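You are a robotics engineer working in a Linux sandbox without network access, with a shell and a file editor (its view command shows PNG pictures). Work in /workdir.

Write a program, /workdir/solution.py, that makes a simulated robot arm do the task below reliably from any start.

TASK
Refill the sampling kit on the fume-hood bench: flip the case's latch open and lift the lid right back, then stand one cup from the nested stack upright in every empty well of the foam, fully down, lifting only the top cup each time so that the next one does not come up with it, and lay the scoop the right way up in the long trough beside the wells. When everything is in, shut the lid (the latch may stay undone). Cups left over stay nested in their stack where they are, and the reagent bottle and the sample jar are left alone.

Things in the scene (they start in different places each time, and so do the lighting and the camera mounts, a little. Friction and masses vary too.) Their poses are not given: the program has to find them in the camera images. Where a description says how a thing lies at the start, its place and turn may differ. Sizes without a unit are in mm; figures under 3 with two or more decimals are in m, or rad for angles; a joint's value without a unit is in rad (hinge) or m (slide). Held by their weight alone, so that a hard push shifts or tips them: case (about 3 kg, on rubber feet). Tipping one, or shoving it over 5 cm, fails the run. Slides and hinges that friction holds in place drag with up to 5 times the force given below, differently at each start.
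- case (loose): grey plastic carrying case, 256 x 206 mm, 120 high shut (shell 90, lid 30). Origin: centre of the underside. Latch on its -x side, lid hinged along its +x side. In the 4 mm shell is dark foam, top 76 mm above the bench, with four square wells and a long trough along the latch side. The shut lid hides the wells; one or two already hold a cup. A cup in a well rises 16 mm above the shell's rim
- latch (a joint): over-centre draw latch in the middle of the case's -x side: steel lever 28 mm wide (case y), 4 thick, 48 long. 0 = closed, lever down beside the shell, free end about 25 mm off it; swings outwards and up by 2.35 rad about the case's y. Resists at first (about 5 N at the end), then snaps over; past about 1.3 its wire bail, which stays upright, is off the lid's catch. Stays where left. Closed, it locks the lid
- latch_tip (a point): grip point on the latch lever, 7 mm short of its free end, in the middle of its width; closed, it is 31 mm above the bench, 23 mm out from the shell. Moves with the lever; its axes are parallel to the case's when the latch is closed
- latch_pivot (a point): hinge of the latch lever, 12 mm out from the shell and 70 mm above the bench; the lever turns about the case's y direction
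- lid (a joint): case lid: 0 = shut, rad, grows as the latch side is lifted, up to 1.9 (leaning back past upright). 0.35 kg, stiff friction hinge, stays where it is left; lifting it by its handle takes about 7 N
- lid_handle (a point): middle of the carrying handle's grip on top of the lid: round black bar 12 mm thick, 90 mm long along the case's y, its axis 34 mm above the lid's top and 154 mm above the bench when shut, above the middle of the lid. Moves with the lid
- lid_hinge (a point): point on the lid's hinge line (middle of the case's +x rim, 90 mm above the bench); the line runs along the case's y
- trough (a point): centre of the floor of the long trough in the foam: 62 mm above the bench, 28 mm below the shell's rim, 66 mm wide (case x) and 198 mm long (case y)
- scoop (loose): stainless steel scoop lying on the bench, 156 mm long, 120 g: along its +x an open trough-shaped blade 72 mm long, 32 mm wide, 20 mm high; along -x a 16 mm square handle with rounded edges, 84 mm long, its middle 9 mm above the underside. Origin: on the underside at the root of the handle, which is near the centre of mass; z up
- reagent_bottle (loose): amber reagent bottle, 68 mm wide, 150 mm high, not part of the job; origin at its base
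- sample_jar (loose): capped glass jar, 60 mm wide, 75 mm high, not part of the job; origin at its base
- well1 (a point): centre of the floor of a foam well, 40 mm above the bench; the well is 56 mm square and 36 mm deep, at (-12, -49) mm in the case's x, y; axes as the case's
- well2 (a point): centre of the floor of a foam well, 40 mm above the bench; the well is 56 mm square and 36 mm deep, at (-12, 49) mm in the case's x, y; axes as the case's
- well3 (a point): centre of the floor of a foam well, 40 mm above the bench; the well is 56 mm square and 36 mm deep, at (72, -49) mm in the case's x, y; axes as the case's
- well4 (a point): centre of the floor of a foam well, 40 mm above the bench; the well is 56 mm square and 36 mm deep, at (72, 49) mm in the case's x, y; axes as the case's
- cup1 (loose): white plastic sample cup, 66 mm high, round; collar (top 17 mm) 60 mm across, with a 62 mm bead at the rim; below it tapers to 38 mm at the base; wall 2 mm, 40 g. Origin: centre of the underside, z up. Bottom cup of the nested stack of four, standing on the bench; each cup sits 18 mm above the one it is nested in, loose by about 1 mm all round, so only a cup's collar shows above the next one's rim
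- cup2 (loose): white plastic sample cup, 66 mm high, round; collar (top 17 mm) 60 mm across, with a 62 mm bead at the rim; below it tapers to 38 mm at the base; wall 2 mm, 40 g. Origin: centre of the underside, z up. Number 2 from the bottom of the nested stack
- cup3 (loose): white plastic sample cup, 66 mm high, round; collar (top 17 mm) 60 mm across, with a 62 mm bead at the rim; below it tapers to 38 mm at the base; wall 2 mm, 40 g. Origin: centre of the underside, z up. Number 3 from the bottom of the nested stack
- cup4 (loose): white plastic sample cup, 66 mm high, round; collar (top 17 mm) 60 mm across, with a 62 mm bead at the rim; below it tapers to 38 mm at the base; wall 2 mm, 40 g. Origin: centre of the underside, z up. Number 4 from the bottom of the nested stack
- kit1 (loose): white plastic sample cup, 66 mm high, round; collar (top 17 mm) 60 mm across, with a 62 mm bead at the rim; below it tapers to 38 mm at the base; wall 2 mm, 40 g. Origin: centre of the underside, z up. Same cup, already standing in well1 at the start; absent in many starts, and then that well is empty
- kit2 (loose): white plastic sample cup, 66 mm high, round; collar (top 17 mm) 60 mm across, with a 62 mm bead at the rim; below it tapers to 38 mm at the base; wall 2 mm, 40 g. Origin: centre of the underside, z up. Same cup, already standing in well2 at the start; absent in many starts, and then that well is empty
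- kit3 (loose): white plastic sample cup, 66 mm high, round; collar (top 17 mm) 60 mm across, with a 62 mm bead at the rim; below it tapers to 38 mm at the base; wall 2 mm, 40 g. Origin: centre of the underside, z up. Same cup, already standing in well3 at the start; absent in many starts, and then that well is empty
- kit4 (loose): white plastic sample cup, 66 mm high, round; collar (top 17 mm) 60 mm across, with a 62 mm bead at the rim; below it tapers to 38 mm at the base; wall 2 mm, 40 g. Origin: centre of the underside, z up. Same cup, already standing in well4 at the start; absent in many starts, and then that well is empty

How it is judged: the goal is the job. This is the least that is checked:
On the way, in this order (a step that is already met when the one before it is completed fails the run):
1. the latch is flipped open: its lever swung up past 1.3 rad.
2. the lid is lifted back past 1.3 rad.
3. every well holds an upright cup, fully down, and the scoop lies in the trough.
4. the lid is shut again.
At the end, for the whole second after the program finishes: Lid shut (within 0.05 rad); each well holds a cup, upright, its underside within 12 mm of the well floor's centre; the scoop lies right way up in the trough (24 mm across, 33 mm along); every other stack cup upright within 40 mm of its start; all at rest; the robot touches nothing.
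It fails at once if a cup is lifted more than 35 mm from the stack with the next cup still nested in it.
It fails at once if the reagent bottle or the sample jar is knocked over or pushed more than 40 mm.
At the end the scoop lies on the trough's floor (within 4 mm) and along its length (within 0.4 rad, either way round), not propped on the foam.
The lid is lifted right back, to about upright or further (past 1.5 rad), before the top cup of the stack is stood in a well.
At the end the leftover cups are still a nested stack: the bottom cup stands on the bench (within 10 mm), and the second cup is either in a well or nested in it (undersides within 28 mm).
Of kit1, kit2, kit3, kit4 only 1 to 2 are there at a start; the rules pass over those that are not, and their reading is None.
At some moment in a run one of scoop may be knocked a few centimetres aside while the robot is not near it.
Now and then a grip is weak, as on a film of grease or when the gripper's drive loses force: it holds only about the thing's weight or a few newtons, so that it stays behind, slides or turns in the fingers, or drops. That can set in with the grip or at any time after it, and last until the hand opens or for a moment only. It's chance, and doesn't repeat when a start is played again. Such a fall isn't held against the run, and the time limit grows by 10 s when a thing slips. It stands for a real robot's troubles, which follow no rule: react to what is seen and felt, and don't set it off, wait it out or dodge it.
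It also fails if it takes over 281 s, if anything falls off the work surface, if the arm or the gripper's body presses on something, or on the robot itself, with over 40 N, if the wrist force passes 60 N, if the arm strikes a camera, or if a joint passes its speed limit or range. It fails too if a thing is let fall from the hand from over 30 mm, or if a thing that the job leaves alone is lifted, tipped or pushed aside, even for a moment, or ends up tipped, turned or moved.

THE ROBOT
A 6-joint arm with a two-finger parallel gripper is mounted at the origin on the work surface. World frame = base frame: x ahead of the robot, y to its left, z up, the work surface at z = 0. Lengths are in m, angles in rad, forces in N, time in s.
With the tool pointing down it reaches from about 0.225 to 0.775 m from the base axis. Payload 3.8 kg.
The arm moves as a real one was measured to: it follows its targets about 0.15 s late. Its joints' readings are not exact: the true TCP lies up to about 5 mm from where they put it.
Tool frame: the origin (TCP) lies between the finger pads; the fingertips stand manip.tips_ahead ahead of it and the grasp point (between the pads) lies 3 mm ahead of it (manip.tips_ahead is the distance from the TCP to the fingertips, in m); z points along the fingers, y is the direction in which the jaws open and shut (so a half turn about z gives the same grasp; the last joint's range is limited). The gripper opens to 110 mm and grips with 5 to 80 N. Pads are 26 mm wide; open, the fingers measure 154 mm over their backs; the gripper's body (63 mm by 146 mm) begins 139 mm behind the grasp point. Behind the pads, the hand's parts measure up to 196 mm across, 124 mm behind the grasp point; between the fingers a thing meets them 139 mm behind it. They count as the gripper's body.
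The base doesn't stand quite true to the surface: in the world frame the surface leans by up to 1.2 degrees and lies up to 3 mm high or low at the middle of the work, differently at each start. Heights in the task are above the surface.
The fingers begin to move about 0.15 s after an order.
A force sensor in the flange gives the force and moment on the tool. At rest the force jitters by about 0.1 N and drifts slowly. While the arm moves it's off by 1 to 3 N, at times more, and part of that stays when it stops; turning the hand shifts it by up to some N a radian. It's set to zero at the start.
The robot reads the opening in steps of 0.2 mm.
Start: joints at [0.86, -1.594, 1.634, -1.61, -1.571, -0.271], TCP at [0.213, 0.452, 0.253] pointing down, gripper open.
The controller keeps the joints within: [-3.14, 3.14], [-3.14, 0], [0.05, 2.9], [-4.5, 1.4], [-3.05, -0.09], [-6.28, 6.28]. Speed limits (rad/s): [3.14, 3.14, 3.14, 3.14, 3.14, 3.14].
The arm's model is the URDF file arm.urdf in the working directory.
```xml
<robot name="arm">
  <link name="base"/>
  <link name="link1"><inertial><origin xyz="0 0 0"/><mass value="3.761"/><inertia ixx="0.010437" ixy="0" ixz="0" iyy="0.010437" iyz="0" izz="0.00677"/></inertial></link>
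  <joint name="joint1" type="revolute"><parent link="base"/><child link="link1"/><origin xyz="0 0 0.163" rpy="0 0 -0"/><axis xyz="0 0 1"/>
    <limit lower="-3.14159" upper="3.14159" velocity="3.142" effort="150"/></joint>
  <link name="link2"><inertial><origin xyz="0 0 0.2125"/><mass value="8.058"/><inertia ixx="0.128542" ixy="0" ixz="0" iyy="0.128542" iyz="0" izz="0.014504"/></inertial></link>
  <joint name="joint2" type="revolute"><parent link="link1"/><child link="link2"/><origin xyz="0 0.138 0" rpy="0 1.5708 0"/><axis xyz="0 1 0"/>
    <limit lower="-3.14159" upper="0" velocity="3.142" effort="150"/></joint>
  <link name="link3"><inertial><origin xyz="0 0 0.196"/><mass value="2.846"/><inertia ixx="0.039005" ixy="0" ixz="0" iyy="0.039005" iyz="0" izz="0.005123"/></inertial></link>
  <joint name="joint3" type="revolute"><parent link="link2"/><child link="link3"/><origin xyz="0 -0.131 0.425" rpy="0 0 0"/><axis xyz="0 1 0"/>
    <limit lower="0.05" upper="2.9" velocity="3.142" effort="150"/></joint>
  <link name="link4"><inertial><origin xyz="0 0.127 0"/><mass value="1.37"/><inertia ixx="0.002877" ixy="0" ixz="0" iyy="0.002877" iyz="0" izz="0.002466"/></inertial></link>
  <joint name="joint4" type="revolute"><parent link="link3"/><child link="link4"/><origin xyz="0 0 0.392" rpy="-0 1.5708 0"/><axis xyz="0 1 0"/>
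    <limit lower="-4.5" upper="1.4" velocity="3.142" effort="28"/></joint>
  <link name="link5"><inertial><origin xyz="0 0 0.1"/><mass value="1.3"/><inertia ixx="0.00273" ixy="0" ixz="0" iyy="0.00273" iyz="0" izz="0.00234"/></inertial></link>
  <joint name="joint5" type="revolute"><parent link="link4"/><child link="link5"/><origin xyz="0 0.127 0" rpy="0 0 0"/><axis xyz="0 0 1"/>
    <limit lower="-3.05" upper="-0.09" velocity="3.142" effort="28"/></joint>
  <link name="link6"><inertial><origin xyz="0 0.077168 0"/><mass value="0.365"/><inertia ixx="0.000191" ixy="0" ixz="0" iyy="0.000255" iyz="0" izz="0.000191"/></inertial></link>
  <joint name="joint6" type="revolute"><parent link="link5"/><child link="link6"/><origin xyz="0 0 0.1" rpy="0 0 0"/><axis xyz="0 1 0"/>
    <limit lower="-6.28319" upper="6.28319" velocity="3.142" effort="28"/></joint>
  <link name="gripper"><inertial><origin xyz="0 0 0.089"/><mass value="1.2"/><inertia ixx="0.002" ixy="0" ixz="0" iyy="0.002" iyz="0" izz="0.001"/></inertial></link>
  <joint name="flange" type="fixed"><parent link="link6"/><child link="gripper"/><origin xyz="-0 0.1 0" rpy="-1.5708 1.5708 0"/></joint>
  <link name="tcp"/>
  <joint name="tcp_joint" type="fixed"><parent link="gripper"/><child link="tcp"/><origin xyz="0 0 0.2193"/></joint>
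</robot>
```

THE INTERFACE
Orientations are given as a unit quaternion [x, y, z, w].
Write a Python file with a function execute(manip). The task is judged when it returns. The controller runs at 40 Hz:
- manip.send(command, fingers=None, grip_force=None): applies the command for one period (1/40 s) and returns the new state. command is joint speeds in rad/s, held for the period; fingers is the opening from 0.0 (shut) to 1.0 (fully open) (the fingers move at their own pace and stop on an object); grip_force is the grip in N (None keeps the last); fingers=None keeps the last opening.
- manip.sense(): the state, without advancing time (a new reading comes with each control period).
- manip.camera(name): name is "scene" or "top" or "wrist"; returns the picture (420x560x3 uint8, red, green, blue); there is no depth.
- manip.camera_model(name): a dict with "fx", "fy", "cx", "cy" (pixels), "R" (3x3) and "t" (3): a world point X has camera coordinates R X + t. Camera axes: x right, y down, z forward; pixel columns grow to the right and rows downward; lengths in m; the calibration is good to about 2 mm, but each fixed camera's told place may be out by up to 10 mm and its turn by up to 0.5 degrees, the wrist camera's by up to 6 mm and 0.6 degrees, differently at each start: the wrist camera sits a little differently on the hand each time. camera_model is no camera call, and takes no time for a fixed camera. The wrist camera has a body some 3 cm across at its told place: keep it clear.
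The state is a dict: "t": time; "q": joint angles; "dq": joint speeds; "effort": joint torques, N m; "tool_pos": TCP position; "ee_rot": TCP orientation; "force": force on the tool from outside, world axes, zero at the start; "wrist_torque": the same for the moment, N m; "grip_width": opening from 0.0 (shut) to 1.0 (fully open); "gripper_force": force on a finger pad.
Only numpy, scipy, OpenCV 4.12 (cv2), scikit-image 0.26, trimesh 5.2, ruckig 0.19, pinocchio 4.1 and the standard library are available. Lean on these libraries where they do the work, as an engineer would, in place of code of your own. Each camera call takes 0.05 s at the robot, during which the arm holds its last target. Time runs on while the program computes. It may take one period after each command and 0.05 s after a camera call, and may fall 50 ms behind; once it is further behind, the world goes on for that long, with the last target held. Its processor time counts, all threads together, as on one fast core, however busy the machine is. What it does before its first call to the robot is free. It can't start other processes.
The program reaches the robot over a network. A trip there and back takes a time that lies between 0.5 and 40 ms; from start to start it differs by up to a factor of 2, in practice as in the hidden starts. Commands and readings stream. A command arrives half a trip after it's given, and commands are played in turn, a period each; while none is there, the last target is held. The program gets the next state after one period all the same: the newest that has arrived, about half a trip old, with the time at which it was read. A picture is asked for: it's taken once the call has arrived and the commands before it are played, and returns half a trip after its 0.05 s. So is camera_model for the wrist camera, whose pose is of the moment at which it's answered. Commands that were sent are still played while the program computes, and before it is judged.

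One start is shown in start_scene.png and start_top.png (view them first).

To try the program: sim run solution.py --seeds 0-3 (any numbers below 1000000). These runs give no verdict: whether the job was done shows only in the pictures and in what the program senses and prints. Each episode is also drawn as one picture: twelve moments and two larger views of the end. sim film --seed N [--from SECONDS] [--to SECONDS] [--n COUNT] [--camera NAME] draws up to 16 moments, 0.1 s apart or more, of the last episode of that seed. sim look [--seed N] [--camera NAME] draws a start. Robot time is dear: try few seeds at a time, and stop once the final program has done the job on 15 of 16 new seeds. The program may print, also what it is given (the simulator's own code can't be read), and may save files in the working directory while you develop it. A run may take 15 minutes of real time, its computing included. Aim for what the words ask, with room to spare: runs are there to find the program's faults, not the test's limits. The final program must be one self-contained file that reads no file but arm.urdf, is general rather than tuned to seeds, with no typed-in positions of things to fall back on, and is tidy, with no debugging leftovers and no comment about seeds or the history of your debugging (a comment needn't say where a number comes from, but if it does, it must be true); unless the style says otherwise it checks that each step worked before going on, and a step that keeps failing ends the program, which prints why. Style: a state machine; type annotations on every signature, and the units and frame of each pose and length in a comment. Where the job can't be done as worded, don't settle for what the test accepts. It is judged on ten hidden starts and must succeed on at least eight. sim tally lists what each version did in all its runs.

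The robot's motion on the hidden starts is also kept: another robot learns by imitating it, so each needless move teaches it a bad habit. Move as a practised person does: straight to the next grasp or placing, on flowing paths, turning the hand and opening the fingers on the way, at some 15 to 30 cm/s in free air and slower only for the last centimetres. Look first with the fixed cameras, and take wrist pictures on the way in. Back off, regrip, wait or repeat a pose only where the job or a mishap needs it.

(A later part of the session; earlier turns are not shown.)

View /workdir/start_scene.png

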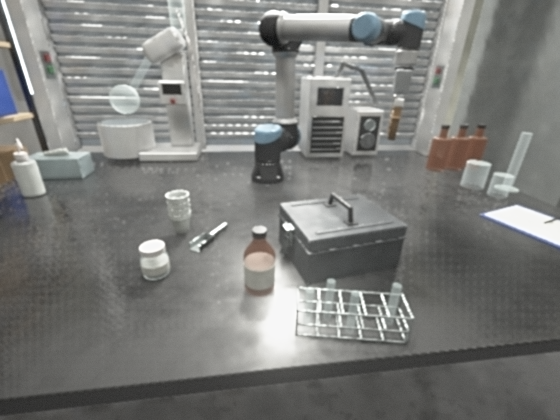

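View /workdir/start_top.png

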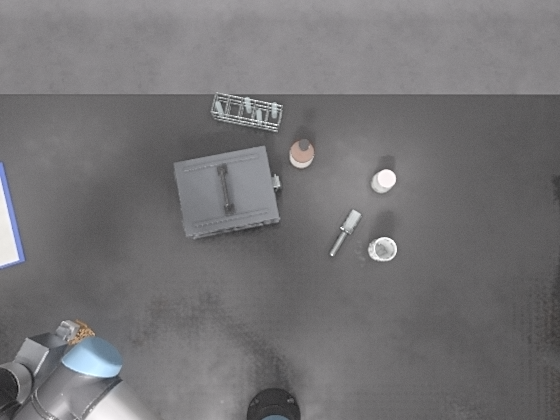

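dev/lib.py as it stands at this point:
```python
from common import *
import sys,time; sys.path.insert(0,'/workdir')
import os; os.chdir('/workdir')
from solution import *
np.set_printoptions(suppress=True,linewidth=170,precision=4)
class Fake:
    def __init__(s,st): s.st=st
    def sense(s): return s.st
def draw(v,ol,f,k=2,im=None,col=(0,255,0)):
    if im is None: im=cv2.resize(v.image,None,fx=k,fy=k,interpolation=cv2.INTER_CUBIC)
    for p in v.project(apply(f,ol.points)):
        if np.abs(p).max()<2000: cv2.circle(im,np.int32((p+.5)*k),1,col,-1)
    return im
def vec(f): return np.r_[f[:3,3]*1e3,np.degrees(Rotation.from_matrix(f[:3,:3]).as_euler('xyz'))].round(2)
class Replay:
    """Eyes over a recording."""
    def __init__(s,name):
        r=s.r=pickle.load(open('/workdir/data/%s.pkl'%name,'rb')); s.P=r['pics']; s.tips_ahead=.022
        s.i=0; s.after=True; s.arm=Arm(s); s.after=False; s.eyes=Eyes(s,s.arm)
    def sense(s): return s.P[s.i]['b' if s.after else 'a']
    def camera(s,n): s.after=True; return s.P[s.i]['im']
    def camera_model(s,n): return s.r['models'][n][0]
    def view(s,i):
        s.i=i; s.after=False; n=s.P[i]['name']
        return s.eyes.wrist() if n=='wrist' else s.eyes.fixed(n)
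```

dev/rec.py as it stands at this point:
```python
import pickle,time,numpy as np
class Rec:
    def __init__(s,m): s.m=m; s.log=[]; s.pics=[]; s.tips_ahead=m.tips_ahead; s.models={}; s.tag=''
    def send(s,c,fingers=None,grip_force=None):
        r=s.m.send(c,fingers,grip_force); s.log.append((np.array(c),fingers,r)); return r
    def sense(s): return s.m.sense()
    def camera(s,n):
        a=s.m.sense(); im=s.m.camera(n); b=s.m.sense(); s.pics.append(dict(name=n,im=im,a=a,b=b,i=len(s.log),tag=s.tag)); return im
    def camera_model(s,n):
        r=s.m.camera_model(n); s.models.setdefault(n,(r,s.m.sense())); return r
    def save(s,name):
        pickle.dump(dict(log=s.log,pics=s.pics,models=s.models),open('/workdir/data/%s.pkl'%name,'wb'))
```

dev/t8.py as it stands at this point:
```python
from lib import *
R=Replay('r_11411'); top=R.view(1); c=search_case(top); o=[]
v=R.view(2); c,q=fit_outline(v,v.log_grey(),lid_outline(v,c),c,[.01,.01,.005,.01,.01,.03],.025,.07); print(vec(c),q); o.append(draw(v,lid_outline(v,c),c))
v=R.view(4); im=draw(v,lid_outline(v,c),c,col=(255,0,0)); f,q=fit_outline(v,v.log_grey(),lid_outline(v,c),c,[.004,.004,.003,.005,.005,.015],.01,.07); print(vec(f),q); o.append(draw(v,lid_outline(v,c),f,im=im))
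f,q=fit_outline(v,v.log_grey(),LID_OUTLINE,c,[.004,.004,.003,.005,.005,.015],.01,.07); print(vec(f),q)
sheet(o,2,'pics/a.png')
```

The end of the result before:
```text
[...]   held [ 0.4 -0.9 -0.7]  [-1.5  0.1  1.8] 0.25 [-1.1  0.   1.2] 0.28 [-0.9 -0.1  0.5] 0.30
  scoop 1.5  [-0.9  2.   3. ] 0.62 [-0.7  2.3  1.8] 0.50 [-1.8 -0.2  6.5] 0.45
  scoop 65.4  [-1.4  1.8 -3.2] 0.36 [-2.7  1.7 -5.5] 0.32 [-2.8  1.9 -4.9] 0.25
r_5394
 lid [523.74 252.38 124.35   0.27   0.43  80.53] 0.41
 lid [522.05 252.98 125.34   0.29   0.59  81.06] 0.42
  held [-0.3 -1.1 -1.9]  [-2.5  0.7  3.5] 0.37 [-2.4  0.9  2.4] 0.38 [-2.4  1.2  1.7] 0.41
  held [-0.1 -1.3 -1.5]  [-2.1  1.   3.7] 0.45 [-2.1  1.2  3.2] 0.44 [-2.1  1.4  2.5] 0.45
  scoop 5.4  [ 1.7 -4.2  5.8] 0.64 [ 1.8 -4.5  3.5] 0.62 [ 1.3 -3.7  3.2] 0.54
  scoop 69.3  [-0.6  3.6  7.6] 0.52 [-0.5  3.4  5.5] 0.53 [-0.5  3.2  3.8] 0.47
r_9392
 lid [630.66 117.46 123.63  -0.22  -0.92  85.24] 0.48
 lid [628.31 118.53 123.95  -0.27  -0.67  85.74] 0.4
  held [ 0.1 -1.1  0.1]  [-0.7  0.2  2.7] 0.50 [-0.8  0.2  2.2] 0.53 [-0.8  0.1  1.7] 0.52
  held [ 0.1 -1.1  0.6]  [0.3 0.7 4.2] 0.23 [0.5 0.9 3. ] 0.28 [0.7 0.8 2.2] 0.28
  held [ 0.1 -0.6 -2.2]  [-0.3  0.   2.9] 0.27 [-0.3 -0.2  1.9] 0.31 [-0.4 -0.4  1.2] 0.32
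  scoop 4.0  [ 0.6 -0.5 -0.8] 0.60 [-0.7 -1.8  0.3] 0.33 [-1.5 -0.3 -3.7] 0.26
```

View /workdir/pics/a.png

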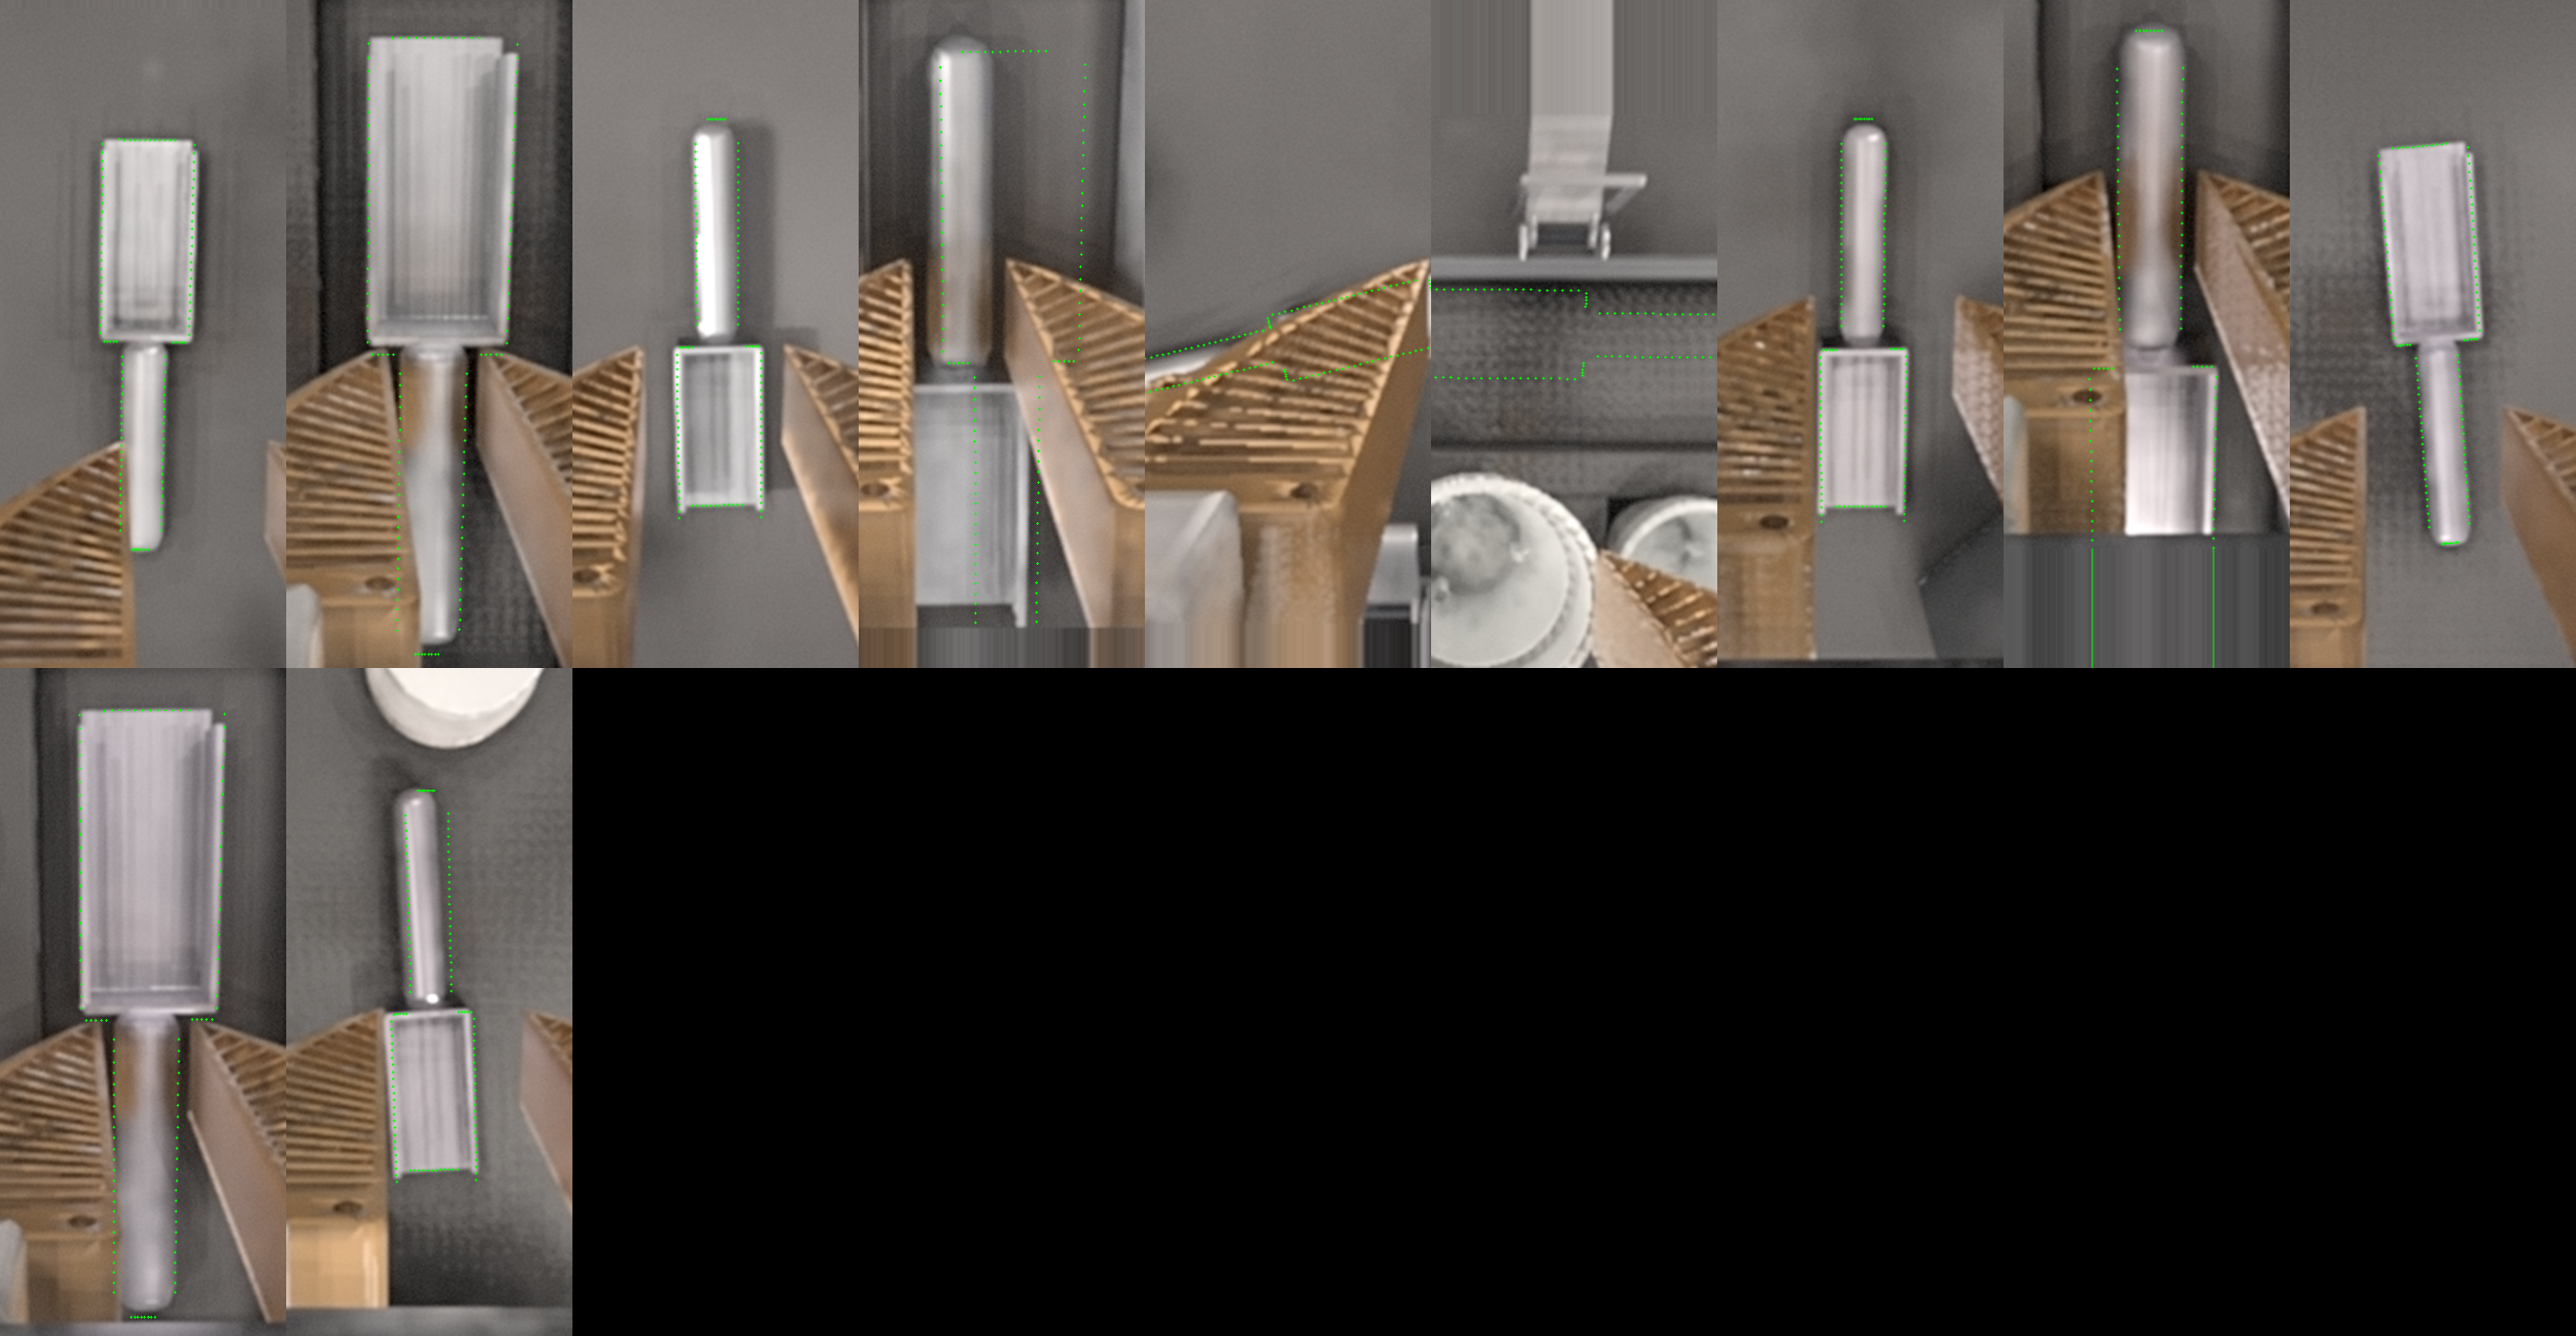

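```bash
cd /workdir/dev; cat > t13.py <<'E'
from lib import *
for n in ('r_16262','r_9612','r_30179','r_11411','r_5394','r_9392'):
    L=pickle.load(open('data/%s.pkl'%n,'rb'))['log']; P=np.array([l[2]['tool_pos'] for l in L]); F=np.array([l[2]['force'] for l in L]); W=np.array([l[2]['grip_width']*110 for l in L]); G=np.array([l[2]['gripper_force'] for l in L])
    on=(np.abs(G-25)<2)&(W<11); idx=np.flatnonzero(on); 
    for s in np.split(idx,np.flatnonzero(np.diff(idx)>20)+1):
        if len(s)<30: continue
        z=F[s[0]-14]; k=s[16:-8:9]; t=P[k+2]-P[k-2]; t/=np.linalg.norm(t,axis=1,keepdims=True); f=F[k]-z; ft=(f*t).sum(1)
        print(n,'tan',ft.round(),'perp',np.linalg.norm(f-ft[:,None]*t,axis=1).round())
E
python3 t13.py; cd ..; mkdir -p looks; time (for s in $(seq 100 199); do p=$(sim look --seed $s --camera top | sed 's/picture: //'); mv $p looks/$s.png; done); ls looks | wc -l
```

```text
r_16262 tan [-11. -12. -11. -10.  -9.  -8.  -6.  -5.] perp [ 7.  7.  6.  9. 10.  9. 10.  9.]
r_16262 tan [-10.  -8.  -9.  -8.  -7.  -8.  -6.  -5.] perp [10. 13. 16. 24. 29. 40. 33. 30.]
r_9612 tan [-11. -11. -11. -10.  -9.  -8.  -9.  -8.  -6.] perp [ 5.  8.  7.  8. 14. 15. 19. 21. 23.]
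r_9612 tan [-10.  -7.  -6.] perp [14. 22. 31.]
r_30179 tan [-11. -11. -12. -11. -10. -10.  -9.  -8.  -6.  -9.  -6.] perp [ 5.  7.  7.  9. 12. 16. 19. 23. 25. 21. 21.]
r_11411 tan [-11. -11. -11. -11. -11. -11.  -9.  -8.  -7.] perp [ 4.  5.  5.  9. 11. 12. 12. 12. 11.]
r_11411 tan [-10. -10.  -8.  -8.  -8.  -6.  -5.  -4.  -4.] perp [10. 12. 14. 16. 20. 25. 28. 25. 24.]
r_5394 tan [-10. -10.  -9.  -8.  -8.  -8.  -8.  -5.  -3.] perp [ 6.  6.  6.  9.  9. 11.  8.  8. 10.]
r_5394 tan [-9. -7. -8. -6. -7. -7. -5. -5. -5.] perp [10. 14. 18. 24. 32. 33. 31. 24. 22.]
r_9392 tan [-11. -12. -11. -10.  -8.  -6.  -4.  -2.   0.] perp [ 4.  8.  6.  8. 10. 12. 12. 13. 13.]
100

real	9m0.425s
user	0m6.118s
sys	0m2.488s
```

```bash
cd /workdir/dev; cat > t14.py <<'E'
from lib import *
D=load(); m=D[5]['top_m']; a=Arm(Fake(D[0]['s'])); out=[]
for s in range(100,200):
    im=cv2.imread('looks/%d.png'%s)[:,:,::-1].copy(); top=view_from_model(im,m)
    c=fit_outline(top,top.log_grey(),LID_OUTLINE,search_case(top),[.01,.01,1e-4,1e-4,1e-4,.05],.006,.08)[0]
    st=search_stack(top); sc,f=search_scoop(top,WORK_CENTRE,.36,0,np.arange(0,np.pi,.1)); b=search_bottle(top,a.frame[:3,3]); j=search_jar(top)
    out.append((s,c,st,f,b,j,sc,im))
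pickle.dump(out,open('data/looks.pkl','wb'))
E
python3 t14.py; cat > t15.py <<'E'
from lib import *
O=pickle.load(open('data/looks.pkl','rb')); D=load(); m=D[5]['top_m']; ims=[]
A=np.array([[*c[:2,3],heading(c),*st[:2],*f[:2,3],*b[:2],*j[:2],sc] for s,c,st,f,b,j,sc,im in O]); print(A.min(0).round(2),A.max(0).round(2))
for s,c,st,f,b,j,sc,im in O:
    posts=[Post(b[:2],.034,.115),Post(b[:2],.018,.15),Post(j[:2],.03,.075),Post(st[:2],.031,.12)]
    L=[clearance([c@lever_grasp(x,r) for x in np.linspace(0,2,6)]+[backed(c@lever_grasp(0,r),d) for d in(.05,.1)],hand_points(.044),posts) for r in(0,-.15,-.3,.15)]
    obs=posts+[Block(c@shift(z=.045),(.132,.107,.045)),Block(c@shift(-.156,0,.095),(.028,.022,.035))]
    opts=[(al,p,r) for al in(.017,.035,.055) for p in(0,.35,-.35) for r in(0,.18,-.18,.35,-.35)]
    S=[clearance([backed(f@scoop_grasp(*o,0),d) for d in(0,.04,.08)],hand_points(.036),obs) for o in opts]
    C=[clearance([shift(st[0],st[1],.095)@turn(z=heading(c)+y)@DOWN],hand_points(.078),posts[:3]) for y in(0,.4,-.4,.8,-.8,1.2,-1.2,1.57)]
    sl=apply(np.linalg.inv(c)@f,np.array([[x,y,0] for x in np.linspace(-.084,.072,20) for y in(-.016,.016)])); near=sl[np.abs(sl[:,1])<.03]
    gap=-near[:,0].max()-.128 if len(near) else 1
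    if L[0]<.015 or S[0]<.008 or C[0]<.01:
        print(s,'latch',(np.array(L)*1e3).round(),'scoop',round(S[0]*1e3),round(max(S)*1e3),opts[np.argmax(S)],'cup',round(C[0]*1e3),round(max(C)*1e3),'gap',round(gap*1e3),apply(np.linalg.inv(c),b).round(3))
        ims.append(cv2.putText(im[80:320,140:440].copy(),str(s),(5,20),0,.6,(255,255,0)))
sheet(ims,6,'pics/a.png')
E
python3 t15.py
```

View /workdir/pics/a.png

```text
[ 0.41  0.04  1.37  0.35 -0.46  0.39 -0.22  0.65 -0.19  0.58 -0.4   0.91] [ 0.65  0.32  1.81  0.68 -0.15  0.73  0.04  0.82  0.04  0.82 -0.13  1.2 ]
100 latch [123. 121. 120. 125.] scoop 2 43 (0.035, -0.35, -0.35) cup 168 218 gap 110 [-0.169 -0.257  0.105]
103 latch [23. 36. 50. 10.] scoop 1 44 (0.055, -0.35, -0.35) cup 157 200 gap 99 [-0.164 -0.124  0.105]
108 latch [128. 141. 148. 110.] scoop 5 41 (0.017, 0.35, -0.35) cup 169 216 gap 112 [-0.23  -0.227  0.105]
111 latch [ 96. 107. 115.  84.] scoop 5 24 (0.035, -0.35, 0) cup 34 74 gap 104 [-0.131 -0.246  0.105]
115 latch [ 99. 111. 124.  85.] scoop -21 14 (0.055, -0.35, 0.18) cup 30 68 gap 64 [-0.177 -0.2    0.105]
118 latch [150. 162. 176. 130.] scoop -2 14 (0.017, 0.35, 0) cup 18 55 gap 36 [-0.241 -0.247  0.105]
129 latch [-15.  -8.   0. -21.] scoop 64 105 (0.017, 0.35, 0.35) cup 17 52 gap 1000 [-0.206 -0.072  0.105]
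139 latch [ 93.  98. 100.  87.] scoop -1 26 (0.017, 0, 0.35) cup 119 164 gap 55 [-0.186 -0.28   0.105]
141 latch [208. 227. 240. 189.] scoop -18 30 (0.055, 0, -0.35) cup 136 183 gap 1000 [-0.376 -0.256  0.105]
143 latch [244. 262. 278. 226.] scoop -7 38 (0.055, -0.35, -0.35) cup 188 232 gap 1000 [-0.406 -0.281  0.105]
147 latch [134. 146. 146. 116.] scoop 3 39 (0.055, -0.35, 0.35) cup 119 161 gap 102 [-0.212 -0.234  0.105]
154 latch [103. 110. 114.  97.] scoop 8 59 (0.055, 0, -0.35) cup 130 174 gap 84 [-0.11  -0.303  0.105]
155 latch [61. 74. 87. 46.] scoop 1 40 (0.055, 0, -0.35) cup 90 110 gap 104 [-0.247 -0.152  0.105]
156 latch [54. 66. 80. 42.] scoop -1 39 (0.055, -0.35, 0) cup 76 93 gap 1000 [-0.133 -0.283  0.105]
158 latch [40. 38. 35. 40.] scoop -8 15 (0.017, 0.35, 0.35) cup 98 141 gap 31 [-0.105 -0.177  0.105]
162 latch [ 85. 100. 108.  73.] scoop -13 17 (0.017, 0.35, 0.35) cup 94 134 gap 68 [-0.321 -0.121  0.105]
171 latch [24. 37. 51. 12.] scoop 1 46 (0.055, -0.35, 0.35) cup 187 235 gap 108 [-0.21  -0.124  0.105]
174 latch [121. 115. 111. 129.] scoop -11 6 (0.017, 0.35, 0.18) cup 237 277 gap 47 [-0.285 -0.268  0.105]
175 latch [61. 73. 81. 48.] scoop 0 18 (0.017, 0.35, 0.35) cup 82 137 gap 1000 [-0.296 -0.107  0.105]
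176 latch [ -4.   5.  14. -10.] scoop 7 31 (0.017, 0.35, -0.18) cup 132 175 gap 33 [-0.224 -0.079  0.105]
178 latch [115. 116. 117. 116.] scoop -12 25 (0.055, -0.35, -0.35) cup 92 136 gap 88 [-0.335 -0.226  0.105]
181 latch [122. 135. 147. 102.] scoop 4 33 (0.035, 0, 0.35) cup 92 136 gap 59 [-0.304 -0.191  0.105]
185 latch [ 77.  88. 101.  62.] scoop 7 43 (0.055, 0, -0.18) cup 93 94 gap 1000 [-0.153 -0.32   0.105]
197 latch [133. 141. 141. 116.] scoop 1 47 (0.055, -0.35, 0) cup 57 89 gap 53 [-0.343 -0.176  0.105]
```

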